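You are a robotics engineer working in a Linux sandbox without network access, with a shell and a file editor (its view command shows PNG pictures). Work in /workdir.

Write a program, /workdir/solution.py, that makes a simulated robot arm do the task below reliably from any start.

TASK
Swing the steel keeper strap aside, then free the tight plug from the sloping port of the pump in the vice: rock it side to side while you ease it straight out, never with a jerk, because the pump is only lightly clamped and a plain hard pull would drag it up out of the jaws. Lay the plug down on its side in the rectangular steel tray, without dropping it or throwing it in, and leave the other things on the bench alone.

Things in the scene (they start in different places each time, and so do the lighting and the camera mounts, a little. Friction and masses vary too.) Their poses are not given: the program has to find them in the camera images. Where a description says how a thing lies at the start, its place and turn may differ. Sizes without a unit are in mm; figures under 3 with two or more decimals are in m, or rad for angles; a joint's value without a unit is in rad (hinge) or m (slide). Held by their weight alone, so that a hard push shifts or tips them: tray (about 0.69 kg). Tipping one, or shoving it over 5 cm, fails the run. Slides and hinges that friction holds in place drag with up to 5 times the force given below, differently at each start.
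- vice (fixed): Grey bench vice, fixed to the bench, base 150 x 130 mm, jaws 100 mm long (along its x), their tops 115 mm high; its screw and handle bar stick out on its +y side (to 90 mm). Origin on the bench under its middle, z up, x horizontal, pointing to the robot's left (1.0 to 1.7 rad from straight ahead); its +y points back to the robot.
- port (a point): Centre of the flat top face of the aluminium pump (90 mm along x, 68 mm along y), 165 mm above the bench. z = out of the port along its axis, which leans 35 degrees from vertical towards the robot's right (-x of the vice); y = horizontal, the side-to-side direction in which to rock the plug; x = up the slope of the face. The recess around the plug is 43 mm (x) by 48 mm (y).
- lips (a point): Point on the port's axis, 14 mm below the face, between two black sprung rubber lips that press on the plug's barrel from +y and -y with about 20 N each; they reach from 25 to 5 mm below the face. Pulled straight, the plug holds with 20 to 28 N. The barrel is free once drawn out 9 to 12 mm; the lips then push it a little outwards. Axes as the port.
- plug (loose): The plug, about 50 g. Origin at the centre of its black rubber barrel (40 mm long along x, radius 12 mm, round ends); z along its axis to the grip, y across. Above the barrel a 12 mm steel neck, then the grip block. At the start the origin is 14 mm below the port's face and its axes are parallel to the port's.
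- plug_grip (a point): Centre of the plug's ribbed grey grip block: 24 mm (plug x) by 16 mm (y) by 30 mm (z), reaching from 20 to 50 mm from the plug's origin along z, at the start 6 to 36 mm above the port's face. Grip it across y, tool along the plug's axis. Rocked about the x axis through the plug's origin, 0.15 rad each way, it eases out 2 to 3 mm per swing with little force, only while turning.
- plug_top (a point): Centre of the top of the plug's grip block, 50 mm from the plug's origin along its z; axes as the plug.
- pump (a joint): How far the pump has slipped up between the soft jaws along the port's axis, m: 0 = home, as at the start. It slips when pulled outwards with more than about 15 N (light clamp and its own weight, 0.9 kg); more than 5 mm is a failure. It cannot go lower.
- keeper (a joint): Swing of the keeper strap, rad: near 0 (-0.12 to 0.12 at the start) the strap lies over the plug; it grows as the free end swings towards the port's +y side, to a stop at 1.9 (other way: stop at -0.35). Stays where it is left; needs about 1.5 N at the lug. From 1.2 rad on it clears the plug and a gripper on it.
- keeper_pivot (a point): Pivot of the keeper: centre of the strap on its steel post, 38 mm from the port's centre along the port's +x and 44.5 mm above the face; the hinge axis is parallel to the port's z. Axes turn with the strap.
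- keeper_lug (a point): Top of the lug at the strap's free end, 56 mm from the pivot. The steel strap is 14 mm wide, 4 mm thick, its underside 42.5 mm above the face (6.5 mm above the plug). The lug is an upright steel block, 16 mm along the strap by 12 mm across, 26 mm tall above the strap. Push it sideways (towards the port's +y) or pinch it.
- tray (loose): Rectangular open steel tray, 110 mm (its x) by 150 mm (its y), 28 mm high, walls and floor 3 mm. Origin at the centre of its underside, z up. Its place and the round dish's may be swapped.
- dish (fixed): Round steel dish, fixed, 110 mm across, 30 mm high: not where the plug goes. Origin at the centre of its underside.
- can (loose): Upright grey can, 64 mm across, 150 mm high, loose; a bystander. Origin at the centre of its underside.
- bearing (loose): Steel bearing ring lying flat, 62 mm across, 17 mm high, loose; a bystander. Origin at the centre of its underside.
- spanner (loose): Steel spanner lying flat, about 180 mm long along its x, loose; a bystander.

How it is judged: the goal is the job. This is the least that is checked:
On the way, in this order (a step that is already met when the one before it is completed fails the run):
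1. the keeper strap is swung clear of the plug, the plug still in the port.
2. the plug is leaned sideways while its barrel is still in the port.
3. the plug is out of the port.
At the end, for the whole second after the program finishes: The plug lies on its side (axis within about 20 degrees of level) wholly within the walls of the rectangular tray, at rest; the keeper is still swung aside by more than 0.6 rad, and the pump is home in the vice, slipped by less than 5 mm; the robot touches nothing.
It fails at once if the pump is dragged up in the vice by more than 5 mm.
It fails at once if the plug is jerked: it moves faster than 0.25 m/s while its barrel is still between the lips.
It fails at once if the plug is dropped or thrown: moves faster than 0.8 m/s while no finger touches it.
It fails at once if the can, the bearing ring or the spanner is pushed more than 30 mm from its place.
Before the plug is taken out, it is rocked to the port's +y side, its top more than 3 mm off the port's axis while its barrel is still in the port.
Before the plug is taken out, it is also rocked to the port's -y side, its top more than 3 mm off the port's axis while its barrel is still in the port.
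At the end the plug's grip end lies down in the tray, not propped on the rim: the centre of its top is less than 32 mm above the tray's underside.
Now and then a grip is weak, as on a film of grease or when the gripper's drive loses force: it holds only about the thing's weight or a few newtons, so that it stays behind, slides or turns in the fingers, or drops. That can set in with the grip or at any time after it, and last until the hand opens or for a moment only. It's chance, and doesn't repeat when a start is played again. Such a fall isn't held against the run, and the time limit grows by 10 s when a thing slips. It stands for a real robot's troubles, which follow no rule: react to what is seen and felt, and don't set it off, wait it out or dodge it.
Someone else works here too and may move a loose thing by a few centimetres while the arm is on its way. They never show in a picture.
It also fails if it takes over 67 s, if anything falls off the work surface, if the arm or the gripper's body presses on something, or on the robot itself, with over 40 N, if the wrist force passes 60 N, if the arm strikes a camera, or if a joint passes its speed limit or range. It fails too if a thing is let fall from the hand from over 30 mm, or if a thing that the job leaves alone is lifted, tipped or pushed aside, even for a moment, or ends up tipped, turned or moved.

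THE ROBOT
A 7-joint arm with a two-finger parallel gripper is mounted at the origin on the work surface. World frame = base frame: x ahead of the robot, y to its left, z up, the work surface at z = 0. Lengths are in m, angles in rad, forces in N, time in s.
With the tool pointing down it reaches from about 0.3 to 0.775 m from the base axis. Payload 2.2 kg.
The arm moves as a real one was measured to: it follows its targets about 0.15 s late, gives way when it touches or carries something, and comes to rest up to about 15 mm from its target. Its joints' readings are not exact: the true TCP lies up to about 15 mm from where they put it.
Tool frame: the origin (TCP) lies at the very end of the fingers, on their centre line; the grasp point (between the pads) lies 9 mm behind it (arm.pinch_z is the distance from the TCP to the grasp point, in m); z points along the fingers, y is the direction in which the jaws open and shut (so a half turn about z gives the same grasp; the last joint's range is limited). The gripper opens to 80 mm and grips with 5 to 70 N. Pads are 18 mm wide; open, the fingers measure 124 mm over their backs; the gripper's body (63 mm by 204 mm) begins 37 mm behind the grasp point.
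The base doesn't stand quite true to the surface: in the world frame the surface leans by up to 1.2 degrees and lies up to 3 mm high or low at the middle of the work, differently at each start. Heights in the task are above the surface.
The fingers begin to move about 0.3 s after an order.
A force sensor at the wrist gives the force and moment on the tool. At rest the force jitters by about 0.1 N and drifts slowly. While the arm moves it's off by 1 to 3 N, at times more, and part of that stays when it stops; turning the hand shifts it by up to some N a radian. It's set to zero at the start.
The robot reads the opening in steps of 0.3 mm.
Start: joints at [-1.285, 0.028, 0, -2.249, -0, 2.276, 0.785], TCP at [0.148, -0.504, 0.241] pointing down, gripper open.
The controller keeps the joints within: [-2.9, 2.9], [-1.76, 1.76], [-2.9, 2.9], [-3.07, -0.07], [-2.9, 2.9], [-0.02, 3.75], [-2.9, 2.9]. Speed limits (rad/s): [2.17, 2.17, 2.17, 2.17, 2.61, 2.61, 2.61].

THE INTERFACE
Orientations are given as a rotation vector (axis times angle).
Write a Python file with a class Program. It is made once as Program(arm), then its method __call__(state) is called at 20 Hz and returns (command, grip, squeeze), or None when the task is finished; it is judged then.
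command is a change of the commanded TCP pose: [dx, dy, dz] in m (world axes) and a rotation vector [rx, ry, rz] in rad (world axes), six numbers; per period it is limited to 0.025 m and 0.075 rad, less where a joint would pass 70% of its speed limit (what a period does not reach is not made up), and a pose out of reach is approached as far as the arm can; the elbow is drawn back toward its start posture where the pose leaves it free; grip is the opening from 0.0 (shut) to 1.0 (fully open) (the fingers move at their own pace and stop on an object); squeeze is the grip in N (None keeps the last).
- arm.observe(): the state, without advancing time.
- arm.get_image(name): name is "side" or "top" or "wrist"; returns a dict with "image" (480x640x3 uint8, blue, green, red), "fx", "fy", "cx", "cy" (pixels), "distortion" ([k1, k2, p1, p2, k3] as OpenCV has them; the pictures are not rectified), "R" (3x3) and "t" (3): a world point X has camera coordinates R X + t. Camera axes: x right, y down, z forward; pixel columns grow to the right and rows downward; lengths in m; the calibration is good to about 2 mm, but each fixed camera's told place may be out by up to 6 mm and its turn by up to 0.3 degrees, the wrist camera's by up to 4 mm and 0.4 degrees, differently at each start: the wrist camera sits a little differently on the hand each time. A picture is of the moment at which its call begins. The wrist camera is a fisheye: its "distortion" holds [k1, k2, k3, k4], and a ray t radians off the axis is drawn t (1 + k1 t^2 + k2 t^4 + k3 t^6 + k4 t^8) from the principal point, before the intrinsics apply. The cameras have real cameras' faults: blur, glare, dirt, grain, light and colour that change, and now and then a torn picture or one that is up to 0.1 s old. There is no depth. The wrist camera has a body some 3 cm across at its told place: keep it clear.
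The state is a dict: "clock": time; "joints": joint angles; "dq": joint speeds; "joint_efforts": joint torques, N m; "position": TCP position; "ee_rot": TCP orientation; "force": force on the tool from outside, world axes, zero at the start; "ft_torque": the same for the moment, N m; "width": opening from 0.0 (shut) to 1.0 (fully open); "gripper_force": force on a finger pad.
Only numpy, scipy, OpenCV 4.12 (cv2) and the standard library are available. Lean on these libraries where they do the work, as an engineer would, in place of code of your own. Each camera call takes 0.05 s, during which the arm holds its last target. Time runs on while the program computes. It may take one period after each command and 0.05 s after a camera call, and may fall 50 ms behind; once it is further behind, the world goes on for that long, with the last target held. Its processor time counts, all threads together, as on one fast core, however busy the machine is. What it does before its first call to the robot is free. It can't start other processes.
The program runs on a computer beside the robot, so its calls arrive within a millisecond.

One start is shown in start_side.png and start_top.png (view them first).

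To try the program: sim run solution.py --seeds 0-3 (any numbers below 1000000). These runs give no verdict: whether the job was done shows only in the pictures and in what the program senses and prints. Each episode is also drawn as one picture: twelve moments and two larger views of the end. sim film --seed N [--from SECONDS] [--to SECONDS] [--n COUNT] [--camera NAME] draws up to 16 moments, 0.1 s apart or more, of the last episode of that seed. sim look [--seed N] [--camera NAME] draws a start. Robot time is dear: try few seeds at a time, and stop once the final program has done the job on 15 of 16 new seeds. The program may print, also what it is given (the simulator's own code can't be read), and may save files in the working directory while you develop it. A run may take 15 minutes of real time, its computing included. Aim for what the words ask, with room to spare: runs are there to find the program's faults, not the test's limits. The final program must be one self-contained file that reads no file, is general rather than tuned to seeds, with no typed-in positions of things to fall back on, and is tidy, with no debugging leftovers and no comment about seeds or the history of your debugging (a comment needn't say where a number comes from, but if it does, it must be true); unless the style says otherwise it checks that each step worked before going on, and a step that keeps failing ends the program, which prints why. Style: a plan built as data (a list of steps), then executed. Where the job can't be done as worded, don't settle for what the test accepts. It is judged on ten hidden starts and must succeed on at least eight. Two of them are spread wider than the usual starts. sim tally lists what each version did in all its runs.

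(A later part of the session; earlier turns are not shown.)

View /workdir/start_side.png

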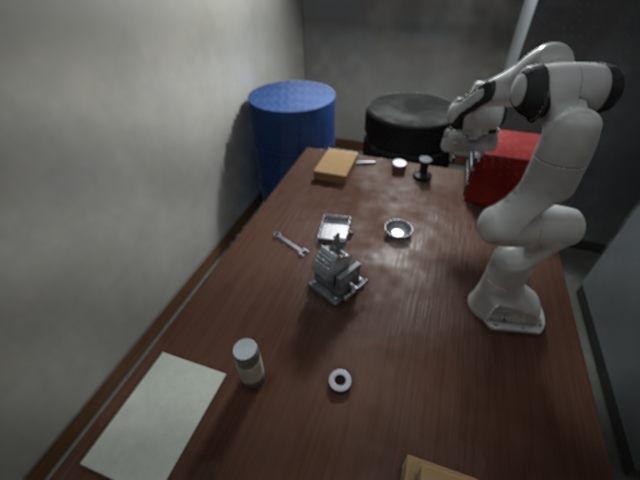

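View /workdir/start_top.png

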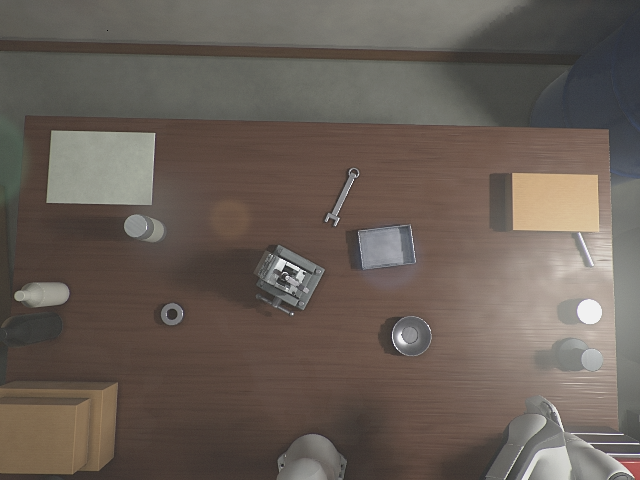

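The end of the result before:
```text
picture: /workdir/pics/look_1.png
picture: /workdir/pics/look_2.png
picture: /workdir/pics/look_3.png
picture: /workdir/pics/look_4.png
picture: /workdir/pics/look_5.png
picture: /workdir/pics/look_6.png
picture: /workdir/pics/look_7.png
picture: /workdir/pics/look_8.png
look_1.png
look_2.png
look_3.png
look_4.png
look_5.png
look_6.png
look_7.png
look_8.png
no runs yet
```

```bash
cd /workdir; python3 -c "
import cv2,numpy as np
I=[cv2.imread(f'pics/look_{i}.png') for i in range(1,9)]
print([i.shape for i in I])
cv2.imwrite('m.png',np.vstack([np.hstack(I[0:2]),np.hstack(I[2:4]),np.hstack(I[4:6])]))
"
```

View /workdir/m.png

View /workdir/pics/look_7.png

```text
[(480, 640, 3), (480, 640, 3), (480, 640, 3), (480, 640, 3), (480, 640, 3), (480, 640, 3), (480, 640, 3), (480, 640, 3)]
```

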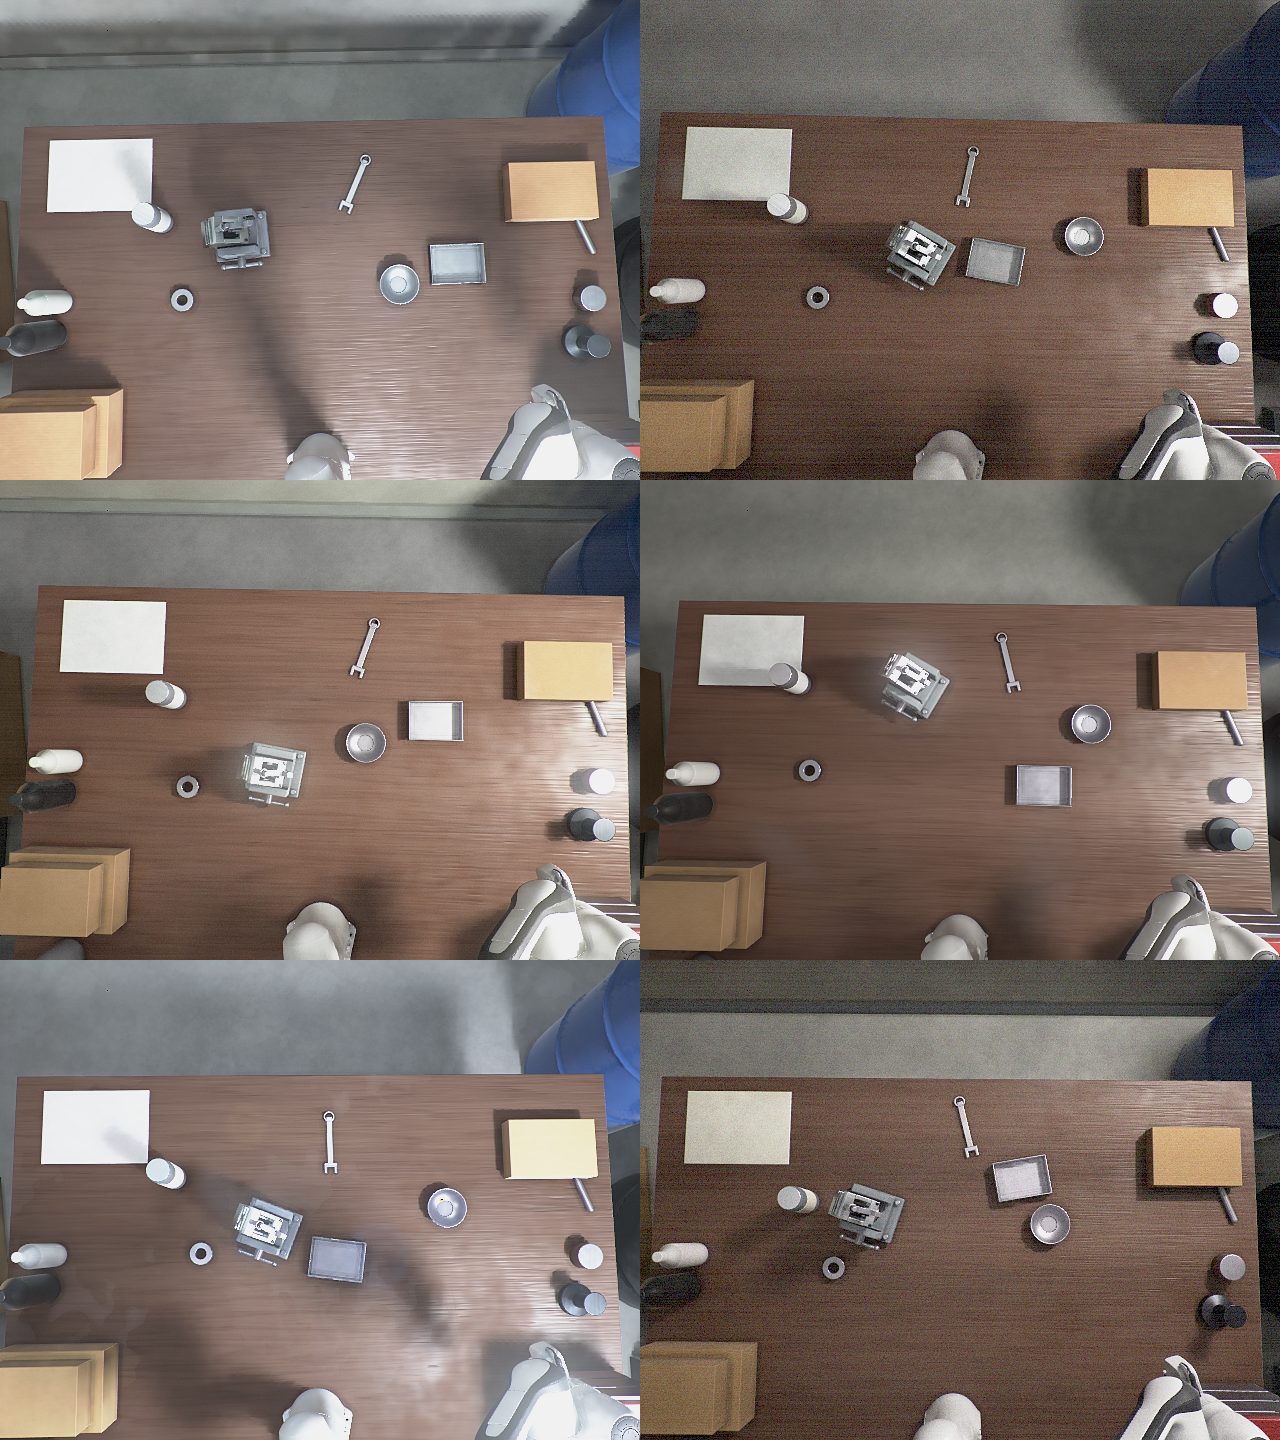

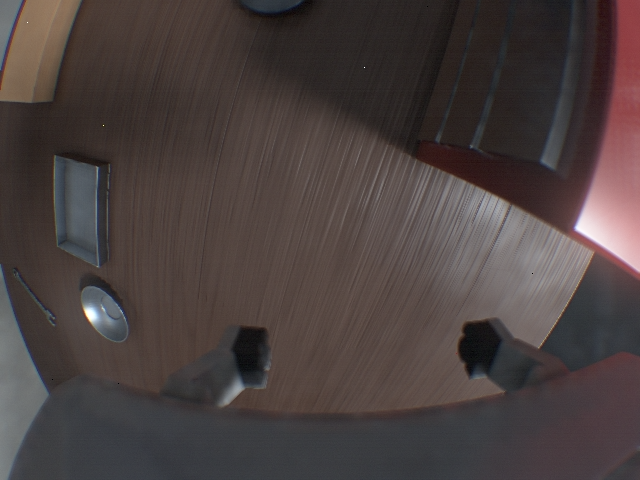

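```bash
cd /workdir; mkdir -p d; cat > probe0.py <<'E'
import numpy as np, pickle, time, os
from scipy.spatial.transform import Rotation as Ro
class Program:
    def __init__(s,arm): s.arm=arm
    def __call__(s,st):
        np.set_printoptions(precision=4,suppress=True)
        im={n:s.arm.get_image(n) for n in('top','side','wrist')}
        print(st, s.arm.pinch_z)
        for n,c in im.items():
            print(n,{k:v for k,v in c.items() if k!='image'}, -np.array(c['R']).T@c['t'])
        R=Ro.from_rotvec(st['ee_rot']).as_matrix(); c=im['wrist']
        print(R, R.T@(-np.array(c['R']).T@c['t']-st['position']), R.T@np.array(c['R']).T)
        pickle.dump((st,im),open('d/start0.pkl','wb'))
        return None
E
time sim run probe0.py --seeds 0; ls d pics
```

```text
seed 0: ran (1.45 s)
  peaks (forces smoothed over 0.04 s; joint_speed as a share of its limit): {'wrist_N': 0.05, 'joint_speed': 0.0}
  printed:
    {'clock': 0.0, 'joints': array([-1.2851,  0.0313,  0.0001, -2.2481, -0.    ,  2.2764,  0.7854]), 'dq': array([-0.0009, -0.0008, -0.0005, -0.0001,  0.0006,  0.0013, -0.    ]), 'joint_efforts': array([ -0.1376, -29.984 ,  -0.0168,  21.3989,   0.4713,   2.4295,
            -0.0291]), 'position': array([ 0.148 , -0.5036,  0.2395]), 'ee_rot': array([-2.5137,  1.8813,  0.0039]), 'force': array([0., 0., 0.]), 'ft_torque': array([-0.0037, -0.0024, -0.0056]), 'gripper_force': 0.0, 'width': 1.0017391304347827} 0.0088
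    top {'fx': 461.38, 'fy': 461.38, 'cx': 319.5, 'cy': 239.5, 'distortion': array([-0.,  0.,  0.,  0.,  0.]), 'R': array([[-0.0073, -0.9999, -0.009 ],
           [-0.9958,  0.0081, -0.0915],
           [ 0.0916,  0.0083, -0.9958]]), 't': array([-0.0104,  0.5953,  1.2367])} [ 0.4795 -0.0255  1.2859]
    side {'fx': 346.98, 'fy': 346.98, 'cx': 322.05333333333334, 'cy': 235.42, 'distortion': array([0., 0., 0., 0., 0.]), 'R': array([[-0.9407, -0.339 ,  0.012 ],
           [-0.2324,  0.6183, -0.7508],
           [ 0.2471, -0.7091, -0.6604]]), 't': array([0.5432, 0.2548, 1.0868])} [0.3016 0.7972 0.9025]
    wrist {'fx': 299.62, 'fy': 299.74, 'cx': 330.312, 'cy': 238.71999999999997, 'distortion': array([-0.0232, -0.0004, -0.0001, -0.0005]), 'R': array([[-0.9595, -0.2817,  0.    ],
           [-0.2635,  0.8975,  0.3536],
           [-0.0996,  0.3393, -0.9354]]), 't': array([0.0175, 0.4456, 0.5211])} [ 0.1862 -0.5718  0.3298]
    [[ 0.2819 -0.9594 -0.0009]
     [-0.9594 -0.2819  0.003 ]
     [-0.0031 -0.     -1.    ]] [ 0.0759 -0.0174 -0.0905] [[-0.0002 -0.9365 -0.3507]
     [ 1.     -0.0002 -0.0001]
     [-0.     -0.3507  0.9365]]
1 run
d:
start0.pkl

pics:
look_1.png
look_2.png
look_3.png
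look_4.png
look_5.png
look_6.png
look_7.png
look_8.png

real	0m3.976s
user	0m0.031s
sys	0m0.014s
```

```bash
cd /workdir; cat > probe1.py <<'E'
import numpy as np, pickle
from scipy.spatial.transform import Rotation as Ro
np.set_printoptions(precision=4,suppress=True,linewidth=200)
class Program:
    def __init__(s,arm): s.arm=arm; s.g=s.run(); s.log=[]; s.grip=1; s.ims=[]
    def __call__(s,st):
        s.st=st
        return next(s.g,None)
    def to(s,p,R):
        d=np.r_[p-s.p,(R*s.R.inv()).as_rotvec()]; s.p=p;s.R=R
        s.log.append((s.st,p,R.as_rotvec()))
        return d,s.grip,20
    def move(s,p,R,T,hold=1.0):
        p0,R0=s.p,s.R; w=(R*R0.inv()).as_rotvec(); n=int(T*20)
        for i in range(1,n+1):
            u=i/n;u=u*u*(3-2*u)
            yield s.to(p0+u*(p-p0),Ro.from_rotvec(u*w)*R0)
        for i in range(int(hold*20)): yield s.to(p,R)
        print(s.st['clock'],'err',s.st['position']-p,(Ro.from_rotvec(s.st['ee_rot'])*R.inv()).as_rotvec(),s.st['force'],s.st['joints'])
        s.ims.append((s.st,{n:s.arm.get_image(n) for n in('wrist','top','side')}))
    def run(s):
        s.p=s.st['position'];s.R=Ro.from_rotvec(s.st['ee_rot'])
        c=s.arm.get_image('top'); o=-c['R'].T@c['t']; d=c['R'].T@[(286-c['cx'])/c['fx'],(276-c['cy'])/c['fy'],1]
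        port=o+d*(0.165-o[2])/d[2]; print(port)
        P=Ro.from_euler('z',1.1)*Ro.from_euler('y',-35,degrees=True); F=Ro.from_euler('x',np.pi)
        yield from s.move(port+[0,-0.08,0.17],Ro.from_euler('z',1.1)*F,3.5)
        yield from s.move(port+P.apply([-0.02,0,0.14]),P*F,1.5)
        yield from s.move(port+P.apply([-0.04,0,0.10]),P*F,1)
        s.grip=0.4
        yield from s.move(port+P.apply([0,0,0.10]),P*F,1)
        s.grip=0
        yield from s.move(port+P.apply([-0.03,-0.05,0.10]),P*F,1)
        yield from s.move(port+P.apply([-0.09,-0.02,0.07]),P*F,1)
        pickle.dump((s.ims,s.log),open('d/p1.pkl','wb'))
E
sim run probe1.py --seeds 0; python3 -c "
import pickle,cv2,numpy as np
ims,log=pickle.load(open('d/p1.pkl','rb'))
I=[i[1]['wrist']['image'] for i in ims]
cv2.imwrite('m.png',np.vstack([np.hstack(I[0:2]),np.hstack(I[2:4]),np.hstack(I[4:6])]))
"
```

View /workdir/m.png

```text
seed 0: ran (17.25 s)
  peaks (forces smoothed over 0.04 s; joint_speed as a share of its limit): {'wrist_N': 0.8, 'joint_speed': 0.29}
  printed:
    [0.4944 0.0657 0.165 ]
    4.55 err [ 0.0006  0.0012 -0.0012] [ 0.0103 -0.0251 -0.0134] [-0.5499 -0.6839 -0.1434] [-0.2375 -0.1852  0.1981 -2.2422  0.0545  2.0846 -0.3697]
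    7.2 err [ 0.0008 -0.0012 -0.0018] [0.003  0.03   0.0082] [-0.5959 -0.5552 -0.3349] [-0.0743 -0.2488 -0.1511 -2.553   0.7596  2.2795 -1.0532]
    9.35 err [-0.0028 -0.0001  0.0003] [0.0078 0.0231 0.0055] [-0.5051 -0.7245 -0.216 ] [-0.039  -0.1694 -0.1555 -2.5866  0.8689  2.3684 -1.1628]
    11.5 err [-0.0023 -0.001  -0.003 ] [0.0068 0.0027 0.0291] [-0.6062 -0.7079 -0.4918] [-0.0082 -0.182  -0.1156 -2.5548  0.8725  2.3727 -1.113 ]
    13.65 err [-0.0016 -0.0015 -0.0017] [-0.0162  0.003  -0.0171] [-0.5336 -0.6168 -0.2465] [-0.0588 -0.0467 -0.1413 -2.4405  0.8725  2.3758 -1.1532]
    15.8 err [-0.0014  0.0011  0.0008] [0.0132 0.02   0.007 ] [-0.5796 -0.7182 -0.2592] [-0.1502  0.0026 -0.0988 -2.5344  0.9812  2.3909 -1.3537]
seed 0 drawn, picture: /workdir/pics/film_2_0.png
1 run
```

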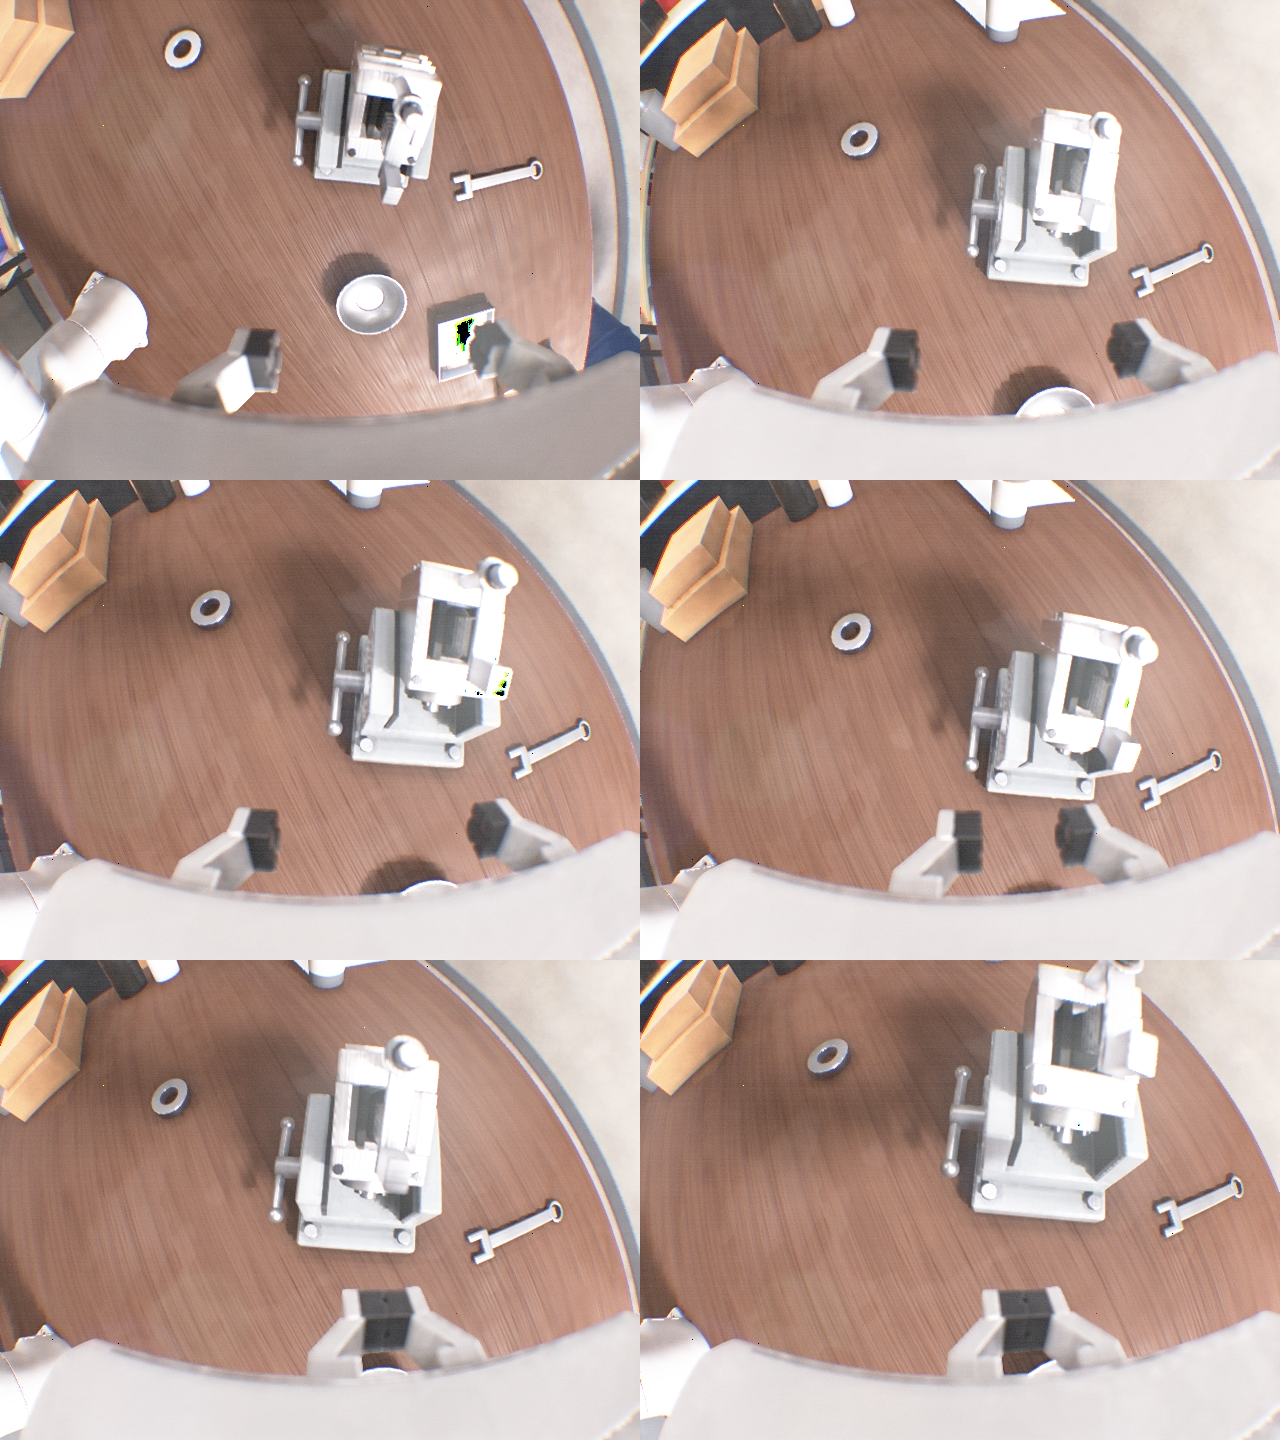

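```bash
cd /workdir; python3 -c "
import pickle,cv2,numpy as np
ims,log=pickle.load(open('d/p1.pkl','rb'))
I=[i[1]['wrist']['image'] for i in ims]
B=[(270,20),(300,80),(310,60),(310,110),(250,65),(290,10)]
C=[cv2.resize(i[y:y+240,x:x+220],None,fx=3,fy=3,interpolation=cv2.INTER_CUBIC) for i,(x,y) in zip(I,B)]
C=[((c/255.)**2.2*255).astype('uint8') for c in C]
cv2.imwrite('m.png',np.vstack([np.hstack(C[0:3]),np.hstack(C[3:6])]))
"; for s in $(seq 7 30); do sim look --seed $s --camera top >/dev/null; done; ls pics
```

View /workdir/m.png

```text
film_2_0.png
look_1.png
look_10.png
look_11.png
look_12.png
look_13.png
look_14.png
look_15.png
look_16.png
look_17.png
look_18.png
look_19.png
look_2.png
look_20.png
look_21.png
look_22.png
look_23.png
look_24.png
look_25.png
look_26.png
look_27.png
look_28.png
look_29.png
look_3.png
look_30.png
look_31.png
look_32.png
look_4.png
look_5.png
look_6.png
look_7.png
look_8.png
look_9.png
```

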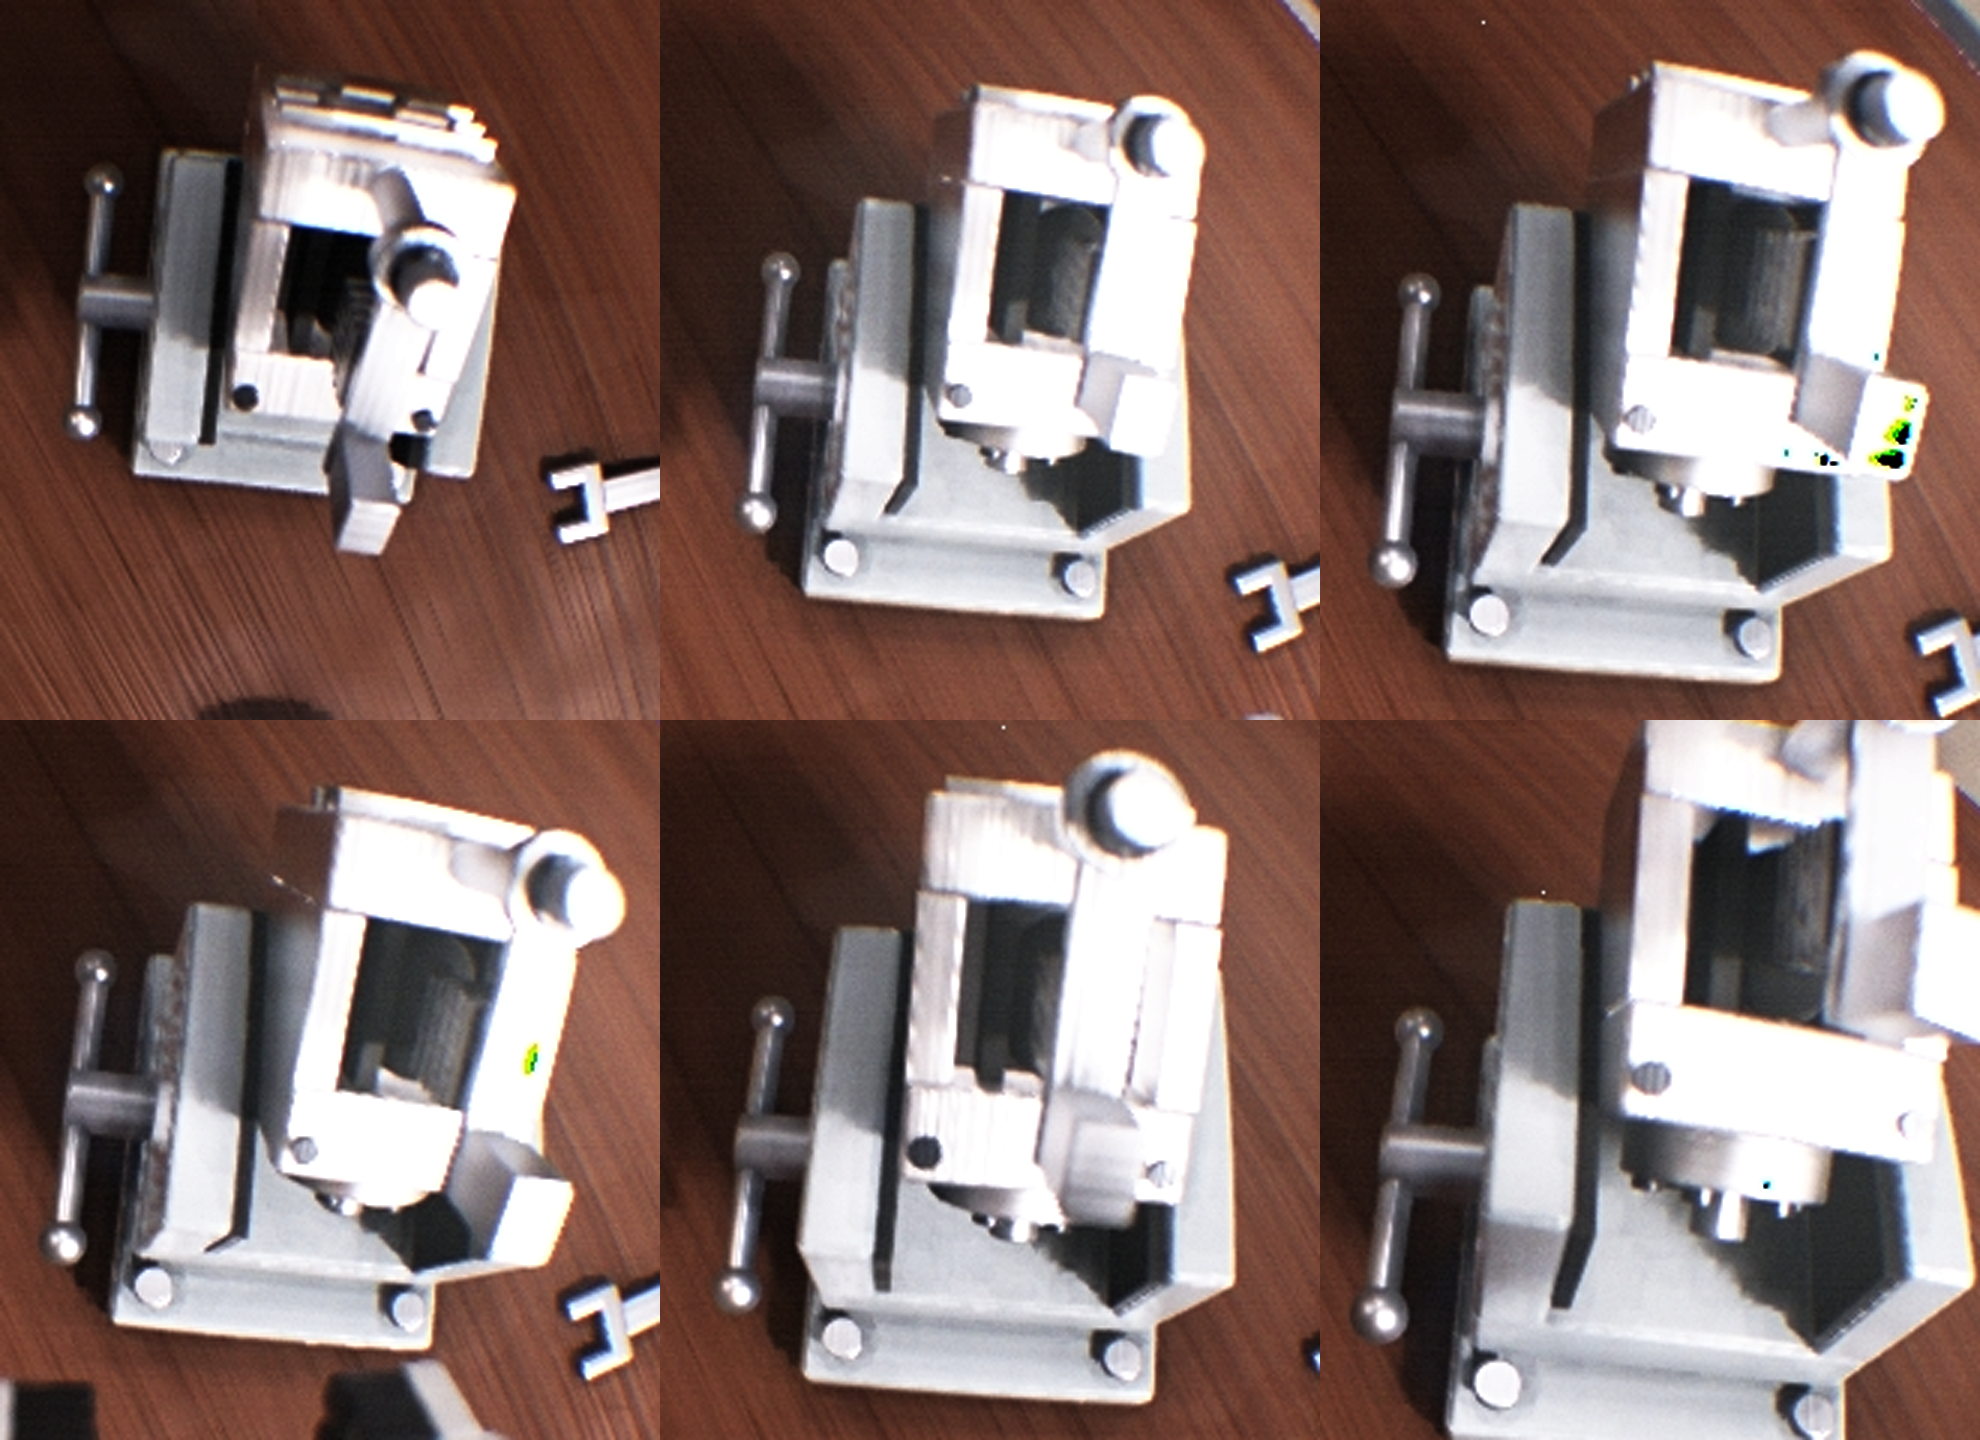

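```bash
cd /workdir; cat > tri.py <<'E'
import pickle,cv2,numpy as np
from scipy.spatial.transform import Rotation as Ro
from scipy.optimize import least_squares
np.set_printoptions(precision=1,suppress=True,linewidth=200)
ims,log=pickle.load(open('d/p1.pkl','rb'))
B=np.array([(270,20),(300,80),(310,60),(310,110),(250,65),(290,10)])
def proj(i,X):
    c=ims[i][1]['wrist'];K=np.array([[c['fx'],0,c['cx']],[0,c['fy'],c['cy']],[0,0,1]])
    u=cv2.fisheye.projectPoints((c['R']@X+c['t']).reshape(1,1,3),np.zeros(3),np.zeros(3),K,c['distortion'])[0].ravel()
    return (u-B[i]+.5)*3-.5+[660*(i%3),720*(i//3)]
O={'ball+':[(102,181),(779,271),(1418,292),(95,970),(772,1017),(1419,1033)],
'ball-':[(84,422),(755,512),(1392,566),(63,1245),(737,1292),(1379,1317)],
'bolt+y':[None,(837,556),(1488,615),(152,1287),(840,1337),(1497,1384)],
'bolt-y':[None,(1078,578),(1752,637),(405,1311),(1122,1360),(1813,1415)],
'screw+y':[(244,396),(959,394),(1638,418),(304,1149),(924,1151),(1652,1077)],
'screw-y':[(423,420),None,None,None,(1160,1171),(1912,1124)],
'rec++':[(290,226),(1002,190),(1688,178),(365,914),(967,899),(1695,806)],
'rec-+':[(275,352),(986,341),(1671,357),(337,1091),(955,1066),(1682,1004)],
'face++':[(266,143),(973,98),(1655,66),(340,812),(928,794),None],
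'face-+':[(229,410),(943,413),(1619,441),(286,1166),(905,1174),(1622,1113)],
'jaw+ out+':[(172,153),(862,201),(1514,207),(190,905),(836,929),(1506,902)],
'jaw+ in+':[(226,155),(914,203),(1574,209),(251,908),(897,929),(1581,906)],
'jaw+ in-':[None,(899,483),(1567,526),(233,1235),(873,1246),(1570,1226)],
'soft+ in-':[None,(916,486),(1586,528),(249,1238),(892,1247),(1594,1228)],
'soft+ bot':[None,(899,513),(1557,564),(215,1251),(889,1291),(1568,1309)],
'jaw- out-':[None,(1188,510),(1890,556),None,(1233,1283),(1972,1278)],
'base-+':[(134,470),(804,590),(1447,655),(111,1317),(805,1380),(1448,1432)],
'base--':[None,(1104,612),(1780,678),(433,1345),(1154,1400),None],
'cap':[(433,300),(1166,146),(1905,110),(594,898),(1145,808),None],
'lugtop++':[(347,507),(1124,376),(1868,376),(512,1178),None,None],
'lugtop-+':[(336,549),(1113,449),(1850,472),(487,1260),None,None],
'lugtop--':[(382,554),(1163,456),(1912,477),(550,1266),None,None],
}
X={}
for k,v in O.items():
    r=least_squares(lambda x:np.concatenate([proj(i,x)-p for i,p in enumerate(v) if p]),[.5,.05,.1]);X[k]=r.x;print(k,r.x*1e3,np.abs(r.fun).max()/3)
d=X['ball+']-X['ball-'];yaw=np.arctan2(d[1],d[0]);d=X['bolt+y']-X['bolt-y'];print(yaw,np.arctan2(-d[0],d[1]))
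V=Ro.from_euler('z',yaw);P=V*Ro.from_euler('y',-35,degrees=True)
port=(X['rec++']+X['rec-+'])/2-P.apply([0,.024,0]);print(port*1e3)
for k in X: print(f'{k:12s}',V.inv().apply(X[k]-port)*1e3+[0,0,165],P.inv().apply(X[k]-port)*1e3)
E
python3 tri.py;  python3 -c "
import cv2,numpy as np
I=[cv2.imread(f'pics/look_{i}.png')[110:420,100:560] for i in range(9,33)]
cv2.imwrite('m.png',np.vstack([np.hstack(I[k:k+4]) for k in range(0,24,4)]))
"
```

View /workdir/m.png

```text
ball+ [521.  141.8  60.5] 3.8808622401348694
ball- [467.8  57.   63.5] 3.917090726459359
bolt+y [491.2  32.9  34.9] 1.483918826719825
bolt-y [574.1 -20.5  35.7] 1.151286653100821
screw+y [525.8  43.5 154.9] 3.6855989618000535
screw-y [571.5  13.1 156.4] 4.0407395293029635
rec++ [556.5  81.6 184.6] 4.211588345147011
rec-+ [538.7  52.7 161.4] 6.447029437860768
face++ [557.6 102.1 199.9] 5.289177306300606
face-+ [520.4  42.  148.9] 4.17993579190492
jaw+ out+ [543.2 125.9 122.4] 5.101263014184781
jaw+ in+ [559.4 117.1 122.7] 4.519624385134875
jaw+ in- [507.7  35.7 120.3] 3.14697844974368
soft+ in- [511.7  32.8 121. ] 3.480820703360299
soft+ bot [511.2  33.1  73.7] 1.2652141418745184
jaw- out- [586.9 -16.  123.6] 1.6814958509659543
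base-+ [473.3  27.   29.4] 3.483399475729262
base-- [583.  -40.7  19.2] 0.7162248500422947
cap [565.4  51.2 243.1] 5.073549025923796
lugtop++ [531.5  16.8 228.5] 4.680480533289521
lugtop-+ [525.9   6.  217.8] 4.238481526591197
lugtop-- [535.4  -0.4 219.6] 3.5105315351003505
1.0106786192710608 0.9982772893208212
[567.9  54.4 173. ]
ball+        [49.1 86.2 52.5] [ -24.3   86.2 -120.3]
ball-        [-51.   86.2  55.5] [-104.6   86.2  -60.4]
bolt+y       [-59.   53.6  26.9] [-127.5   53.6  -79.3]
bolt-y       [-60.2 -45.   27.7] [-128.1  -45.   -78. ]
screw+y      [-31.6  29.9 146.9] [-36.3  29.9   3.3]
screw-y      [-33.  -24.9 148.4] [-36.6 -24.9   5.4]
rec++        [ 16.9  24.1 176.6] [20.5 24.1 -0.2]
rec-+        [-16.9  23.9 153.4] [-20.5  23.9   0.2]
face++       [ 34.9  34.1 191.9] [44.1 34.1  2. ]
face-+       [-35.7  33.6 140.9] [-43.1  33.6   0.7]
jaw+ out+    [ 47.4  58.9 114.5] [  9.9  58.9 -68.6]
jaw+ in+     [ 48.6  40.5 114.7] [ 11.   40.5 -69. ]
jaw+ in-     [-47.8  41.1 112.3] [-69.4  41.1 -15.7]
soft+ in-    [-48.1  36.2 113. ] [-69.2  36.2 -15. ]
soft+ bot    [-48.2  36.7  65.7] [-96.4  36.7 -53.7]
jaw- out-    [-49.5 -53.5 115.6] [-68.9 -53.5 -12.1]
base-+       [-73.5  65.6  21.4] [-142.6   65.6  -75.5]
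base--       [-72.6 -63.3  11.3] [-147.6  -63.3  -84.3]
cap          [ -4.    0.4 235.1] [36.9  0.4 59.7]
lugtop++     [-51.2  10.9 220.5] [-10.1  10.9  74.8]
lugtop-+     [-63.3   9.9 209.8] [-26.1   9.9  73. ]
lugtop--     [-63.7  -1.5 211.6] [-25.4  -1.5  74.7]
```

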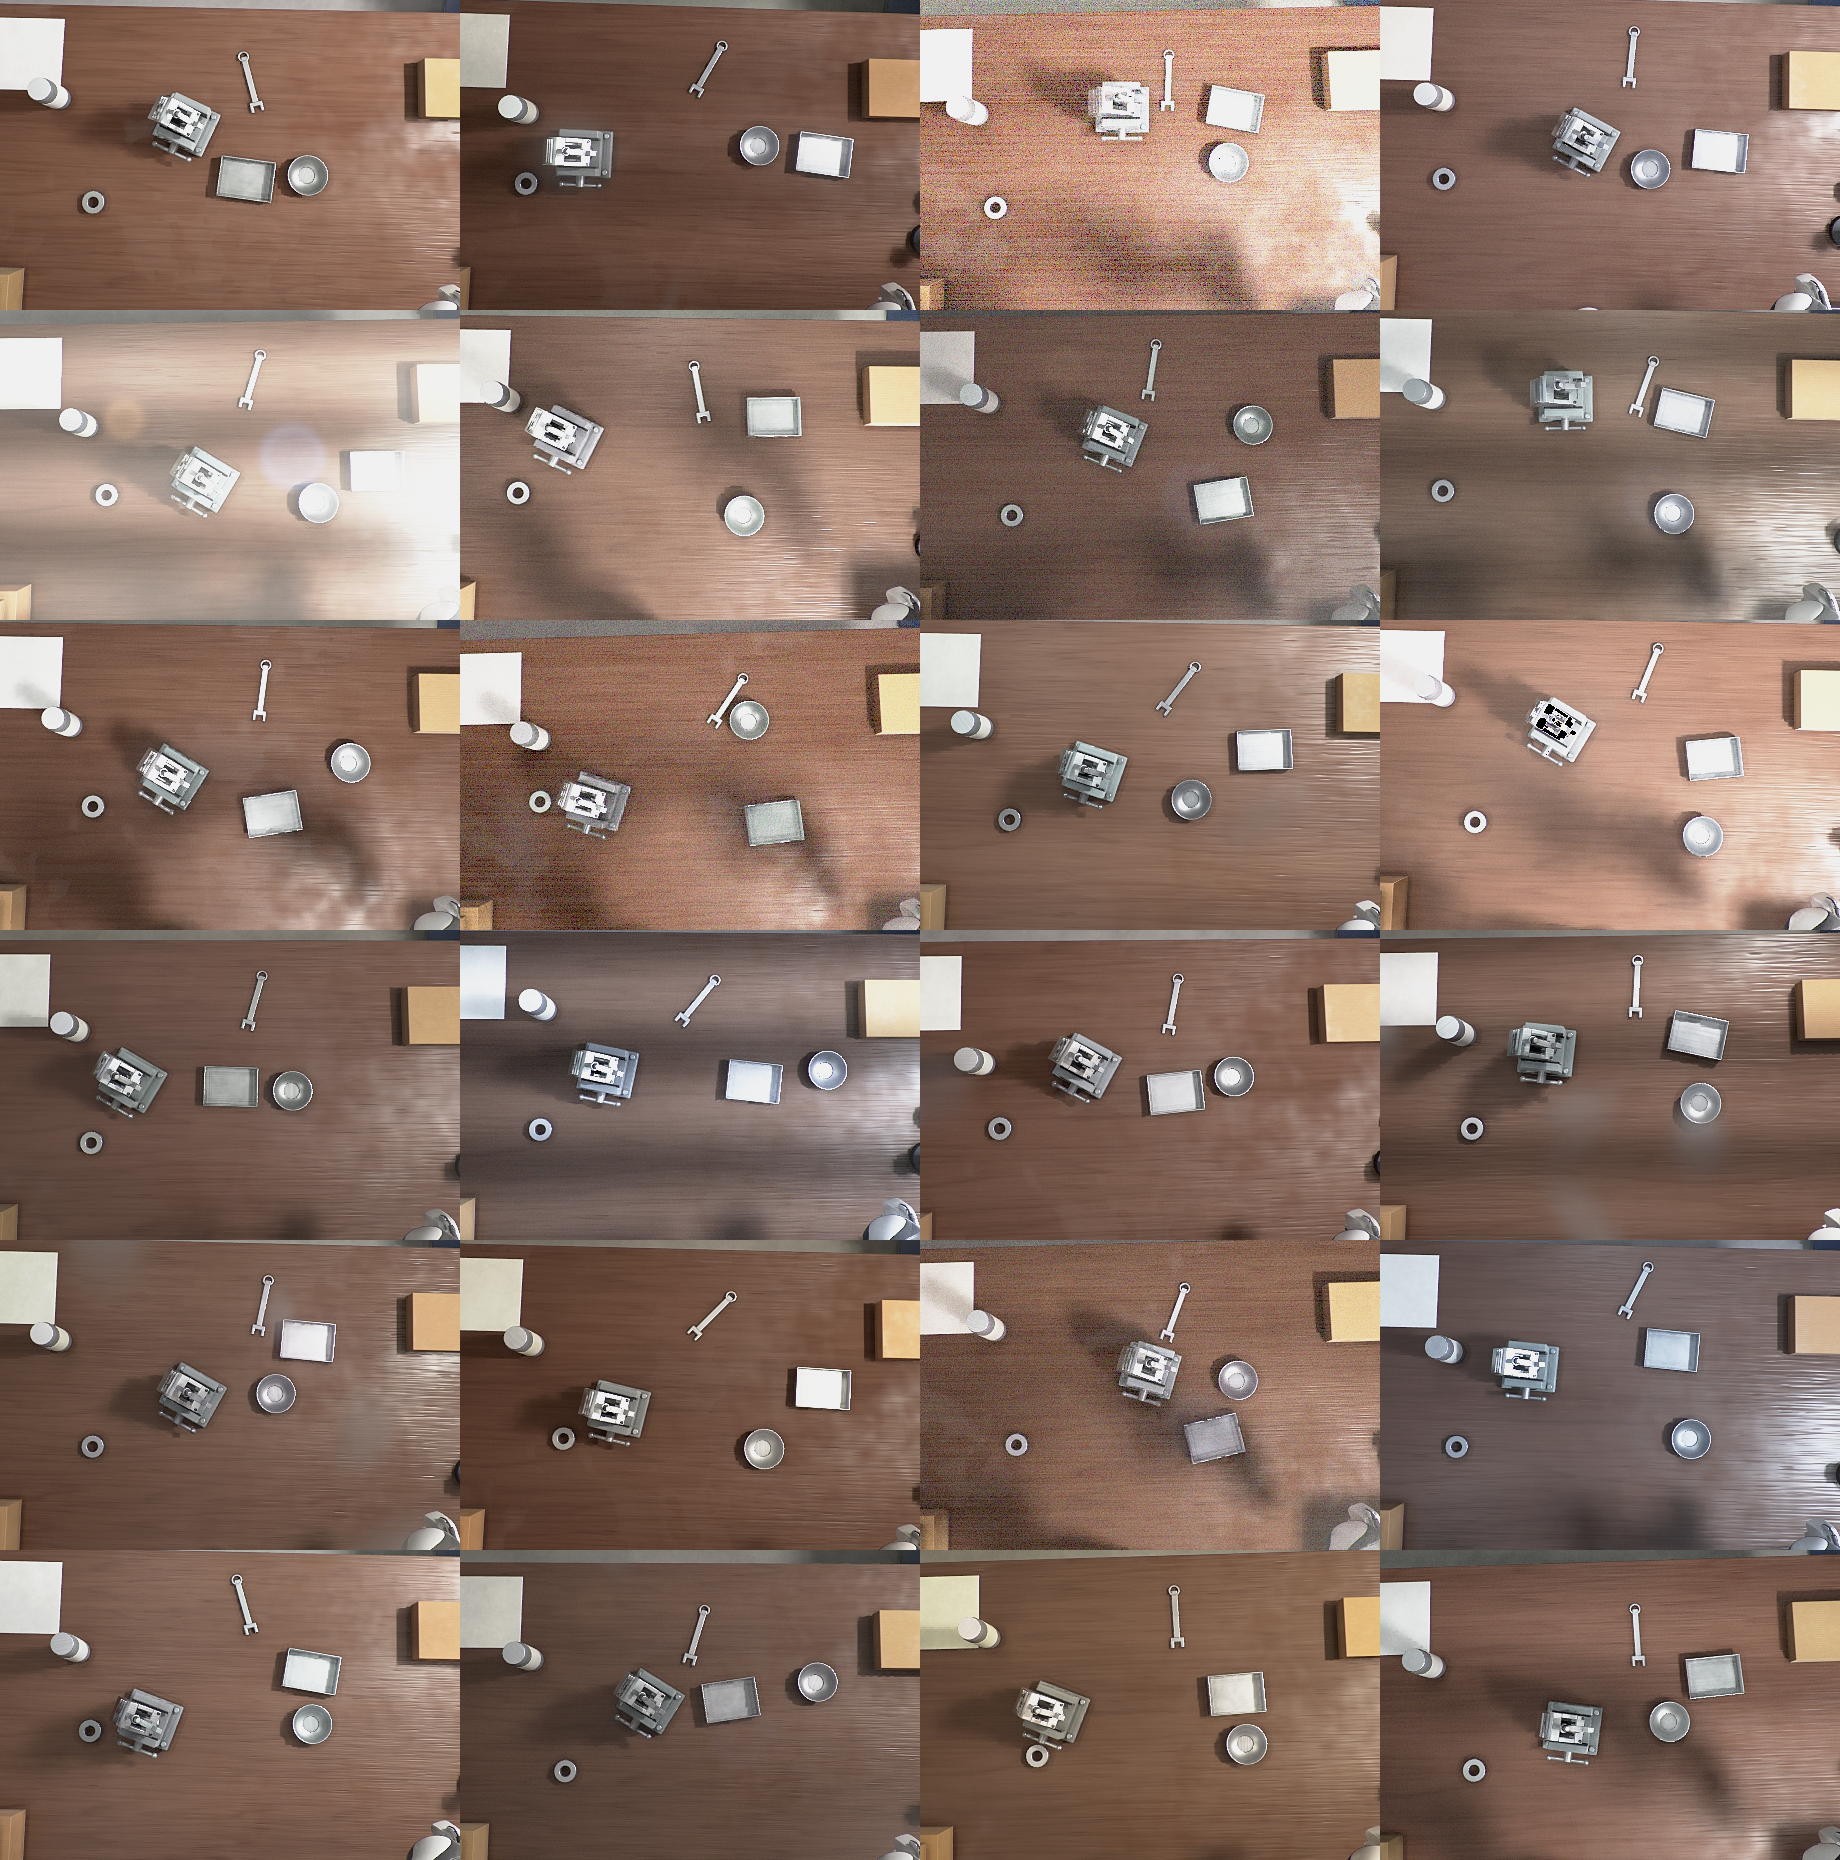

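```bash
cd /workdir; cat >> tri.py <<'E'
# bundle: per-view pose free, known points fixed
Ry=Ro.from_euler('y',-35,degrees=True); pf=lambda p:Ry.apply(p)+[0,0,165]
known={'rec++':pf([21.2,23.7,0]),'rec-+':pf([-21.2,23.7,0]),'face++':pf([45,34,0]),'face-+':pf([-45,34,0])}
O.update({'face--':[None,None,None,None,(1181,1203),(1931,1162)],'face+-':[(516,186),None,None,None,(1227,832),None],
'body-+':[None,(826,526),(1472,575),None,(830,1290),(1490,1318)],'soft- bot':[None,(1080,538),(1760,592),None,(1115,1314),(1815,1353)],
'soft- top':[None,(1141,503),(1832,548),None,(1171,1275),(1893,1277)],'hub':[(88,295),(762,380),(1400,420),(74,1100),(745,1142),(1388,1152)],
'base++':[(162,151),(833,261),(1473,288),(151,957),None,None],'cover':[(276,80),(973,87),None,(322,789),(950,779),None],
'shaft':[None,(1006,470),(1686,515),(338,1216),(1018,1241),(1720,1240)]})
known['face--']=pf([-45,-34,0]);known['face+-']=pf([45,-34,0])
free=[k for k in O if k not in known]
def res(x):
    pts=dict(known);pts.update({k:x[36+3*j:39+3*j] for j,k in enumerate(free)});r=[]
    for i in range(6):
        Rm=(Ro.from_rotvec(x[6*i+3:6*i+6]*.01)*V).as_matrix()
        for k,v in O.items():
            if v[i]: r.append((proj(i,port+x[6*i:6*i+3]*1e-3+Rm@(pts[k]-[0,0,165])*1e-3)-v[i])/3)
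    r+=[pts['base-+'][:2]-[-74.5,64.5],pts['base--'][:2]-[-74.5,-64.5],pts['jaw+ in+'][[0,2]]-[49.5,115],pts['jaw+ in-'][[0,2]]-[-49.5,115],pts['jaw- out-'][[0,2]]-[-49.5,115]]
    return np.concatenate(r)
x0=np.r_[np.zeros(36),np.concatenate([V.inv().apply(X[k]-port)*1e3+[0,0,165] if k in X else [0,0,60] for k in free])]
r=least_squares(res,x0,loss='soft_l1',max_nfev=40);print(np.std(r.fun));print(r.x[:36].reshape(6,6))
for j,k in enumerate(free): p=r.x[36+3*j:39+3*j];print(f'{k:12s}',p,Ry.inv().apply(p-[0,0,165]))
np.set_printoptions(precision=1)
for n in range(3,150,4):
    st=log[n][0];print(st['clock'],(st['position']-log[n-3][1])*1e3,(Ro.from_rotvec(st['ee_rot'])*Ro.from_rotvec(log[n-3][2]).inv()).as_rotvec()*1e3,st['force'],st['ft_torque']*1e3)
E
python3 tri.py | tail -72; python3 -c "import matplotlib"
```

```text
lugtop++     [-51.2  10.9 220.5] [-10.1  10.9  74.8]
lugtop-+     [-63.3   9.9 209.8] [-26.1   9.9  73. ]
lugtop--     [-63.7  -1.5 211.6] [-25.4  -1.5  74.7]
0.8001139537056013
[[ 2.  -4.3 -2.9 -0.4 -0.8 -0.7]
 [ 1.1  1.9 -5.8 -0.3  1.6 -0. ]
 [ 2.3  2.6 -5.3 -0.2  1.7  0.5]
 [ 1.7  2.3 -5.  -0.1  1.5  0.3]
 [ 2.3  3.2 -4.9 -0.7  1.7  0.1]
 [ 3.1  3.7 -5.1 -0.2  1.3  0.7]]
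ball+        [50.3 86.4 52. ] [ -23.6   86.4 -121.5]
ball-        [-51.3  86.6  52. ] [-106.8   86.6  -63.2]
bolt+y       [-60.1  52.4  26.3] [-128.8   52.4  -79.2]
bolt-y       [-61.2 -48.8  25.3] [-130.2  -48.8  -79.4]
screw+y      [-32.1  29.7 145.8] [-37.3  29.7   2.7]
screw-y      [-32.9 -26.7 146.1] [-37.8 -26.7   3.4]
jaw+ out+    [ 48.7  59.2 114.4] [ 10.8  59.2 -69.4]
jaw+ in+     [ 49.7  40.4 115. ] [ 12.   40.4 -69.5]
jaw+ in-     [-50.4  40.9 114.6] [-70.1  40.9 -12.4]
soft+ in-    [-50.7  35.9 114.8] [-70.3  35.9 -12.1]
soft+ bot    [-49.5  35.7  65.2] [-97.7  35.7 -53.4]
jaw- out-    [-50.7 -56.8 114.8] [-70.3 -56.8 -12. ]
base-+       [-74.3  65.1  18. ] [-145.2   65.1  -77.8]
base--       [-74.3 -64.4  17.1] [-145.7  -64.4  -78.6]
cap          [ -3.1  -0.6 234.7] [37.4 -0.6 58.9]
lugtop++     [-51.9   9.7 219.4] [-11.3   9.7  74.3]
lugtop-+     [-64.5   8.7 208.2] [-28.    8.7  72.4]
lugtop--     [-64.9  -3.  210.4] [-27.2  -3.   74.4]
body-+       [-46.   57.6  35.6] [-111.9   57.6  -79.6]
soft- bot    [-49.8 -39.7  51.6] [-105.8  -39.7  -64.3]
soft- top    [-46.5 -43.4 101.1] [-74.8 -43.4 -25.7]
hub          [-0.1 89.  55.1] [-63.1  89.  -90. ]
base++       [70.  64.6 27.7] [ -21.4   64.6 -152.6]
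cover        [ 63.7  29.8 165.1] [ 52.3  29.8 -36.4]
shaft        [-36.9   0.5  89.1] [-73.8   0.5 -41. ]
0.2 [-0.2 -0.3 -0.1] [-0.  -0.  -1.4] [-0.1 -0.  -0.1] [  3.8  -1.9 -11. ]
0.4 [-2.7 -6.3 -1.5] [  0.3   0.  -27.7] [-1.  -0.2  0.5] [-28.8  50.5  -4.1]
0.6 [ -1.4 -12.4  -5.6] [  4.8   1.3 -47.3] [-0.8 -0.5 -0.3] [-52.5  22.3  -3.1]
0.8 [ -0.6 -15.4  -5.9] [  3.2   2.3 -61.1] [-0.8 -0.1 -0.6] [-31.2  44.3  -7.4]
1.0 [ -0.8 -16.9  -5.4] [ -2.9   4.2 -71.4] [-0.3 -0.1 -0.6] [-12.5  35.8 -25.2]
1.2 [ -0.9 -18.   -5.6] [ -8.6   7.9 -78.9] [ 0.2  0.6 -0.5] [-3.8 37.7 10.4]
1.4 [ -0.5 -17.9  -5.3] [ -9.6   7.7 -85.9] [-0.6  1.  -0.6] [ 9.  31.7 -2.5]
1.6 [ -0.1 -17.1  -4.7] [-10.8   6.1 -91.2] [-0.6  0.6  0.3] [  0.4  33.5 -10.5]
1.8 [ -0.1 -15.9  -4.1] [-12.9   3.4 -94.4] [-1.4  0.3 -0.4] [14.6 40.4  4.1]
2.0 [ -0.2 -14.4  -3.5] [-15.4  -0.7 -95.7] [-0.5 -0.5  0.3] [15.8 43.5 13.5]
2.2 [ -2.3 -12.1  -5.2] [-19.4  -7.6 -95. ] [-1.8 -0.8 -0.1] [39.1 63.7 -2.8]
2.4 [ -4.4 -10.3  -4.2] [-23.9 -16.9 -92.3] [-0.5 -0.7 -1. ] [17.  55.5 -1.5]
2.6 [-6.8 -8.6 -0.9] [-27.1 -27.4 -87.8] [-1.1 -1.3 -0.1] [37.8 98.4 16. ]
2.8 [-6.8 -7.  -0.8] [-20.5 -33.4 -81.7] [ 0.  -0.5 -1.1] [ 12.5 107.6  13.1]
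3.0 [-5.4 -5.1 -1.2] [ -8.1 -35.1 -74.2] [-1.1 -1.8  0.3] [-16.2  89.8   0.7]
3.2 [-4.  -2.7 -1.2] [  4.8 -34.8 -64.4] [-0.8 -1.  -0.2] [-10.6 101.1  13.3]
3.4 [-2.4 -0.6 -1.3] [  8.9 -32.1 -50.5] [-0.8 -0.9  0.3] [-14.4  92.7  12.7]
3.6 [-0.2  1.7 -1.5] [  8.4 -28.6 -33.4] [-0.7 -0.3 -0.5] [-17.7  65.8  16. ]
3.8 [ 0.9  1.4 -1.6] [  8.6 -25.6 -22. ] [-0.5 -1.  -0.1] [-63.5  79.1  14.6]
4.0 [ 0.7  1.  -1.4] [  9.1 -25.2 -19.5] [-0.8 -0.7 -0.1] [-61.3  95.6   3. ]
4.2 [ 0.6  1.3 -1.2] [  9.4 -25.4 -16.7] [-0.6 -0.7  0. ] [-63.6  93.2  22. ]
4.4 [ 0.6  1.2 -1.2] [  9.9 -25.2 -14.9] [-0.7 -0.7 -0.1] [-67.4  92.2  -2.5]
4.75 [ 0.6  1.3 -1.2] [ 10.8 -25.  -11.9] [-0.7 -0.9  0. ] [-65.9  99.7  15.4]
4.95 [1.8 0.7 0.5] [ -2.9 -17.  -13.5] [-0.5 -0.4 -0.1] [-35.6  91.8   9.3]
5.15 [ 3.  -2.2  2.8] [-34.2  22.4 -13.4] [-1.6 -0.9 -0.4] [-109.2  106.8   11.9]
5.35 [ 5.1 -3.4  0.2] [-40.   53.5  -8.1] [-0.1 -0.7  0.6] [-232.6   80.5    5.1]
5.55 [ 5.2 -3.9 -0.6] [-41.1  61.8  -2.6] [-0.5 -0.4  0.8] [-388.9  187.1   16.9]
5.75 [ 3.4 -3.8 -0.5] [-37.6  60.1   1.7] [-0.4 -1.3  0.2] [-534.   246.5   22.9]
5.95 [ 1.8 -3.7 -1.4] [-29.4  54.4   4.9] [ 0.1 -0.9  0.1] [-680.7  337.6   25. ]
6.15 [ 0.7 -3.3 -2.5] [-16.7  45.7   7.1] [-0.9 -0.8 -0.3] [-774.3  403.3   14.7]
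6.35 [ 0.2 -2.7 -3.1] [-1.1 34.5  7.5] [-0.7 -0.8 -0.4] [-828.3  407.2   16.7]
6.55 [ 0.7 -1.2 -2.1] [ 1.9 31.   8.6] [-0.7 -0.8 -0.3] [-808.9  399.7   31. ]
6.75 [ 0.7 -1.3 -1.8] [ 2.3 30.4  8.3] [-0.5 -0.6 -0.2] [-828.6  410.    17.6]
6.95 [ 0.7 -1.3 -1.8] [ 2.7 30.3  8.2] [-0.7 -0.6 -0.2] [-823.3  407.6   34.3]
7.15 [ 0.8 -1.3 -1.8] [ 2.9 30.1  8.2] [-0.6 -0.6 -0.3] [-810.5  411.2   -0.2]
7.5 [ 0.8 -1.3 -1.5] [ 3.2 29.9  8.1] [-0.5 -0.7 -0.1] [-799.2  387.7   10. ]
7.7 [-0.8 -1.2  2.4] [ 3.6 28.3  6.9] [-0.4 -0.6 -0.2] [-799.8  401.9    5.6]
Traceback (most recent call last):
  File "<string>", line 1, in <module>
    import matplotlib
ModuleNotFoundError: No module named 'matplotlib'
```

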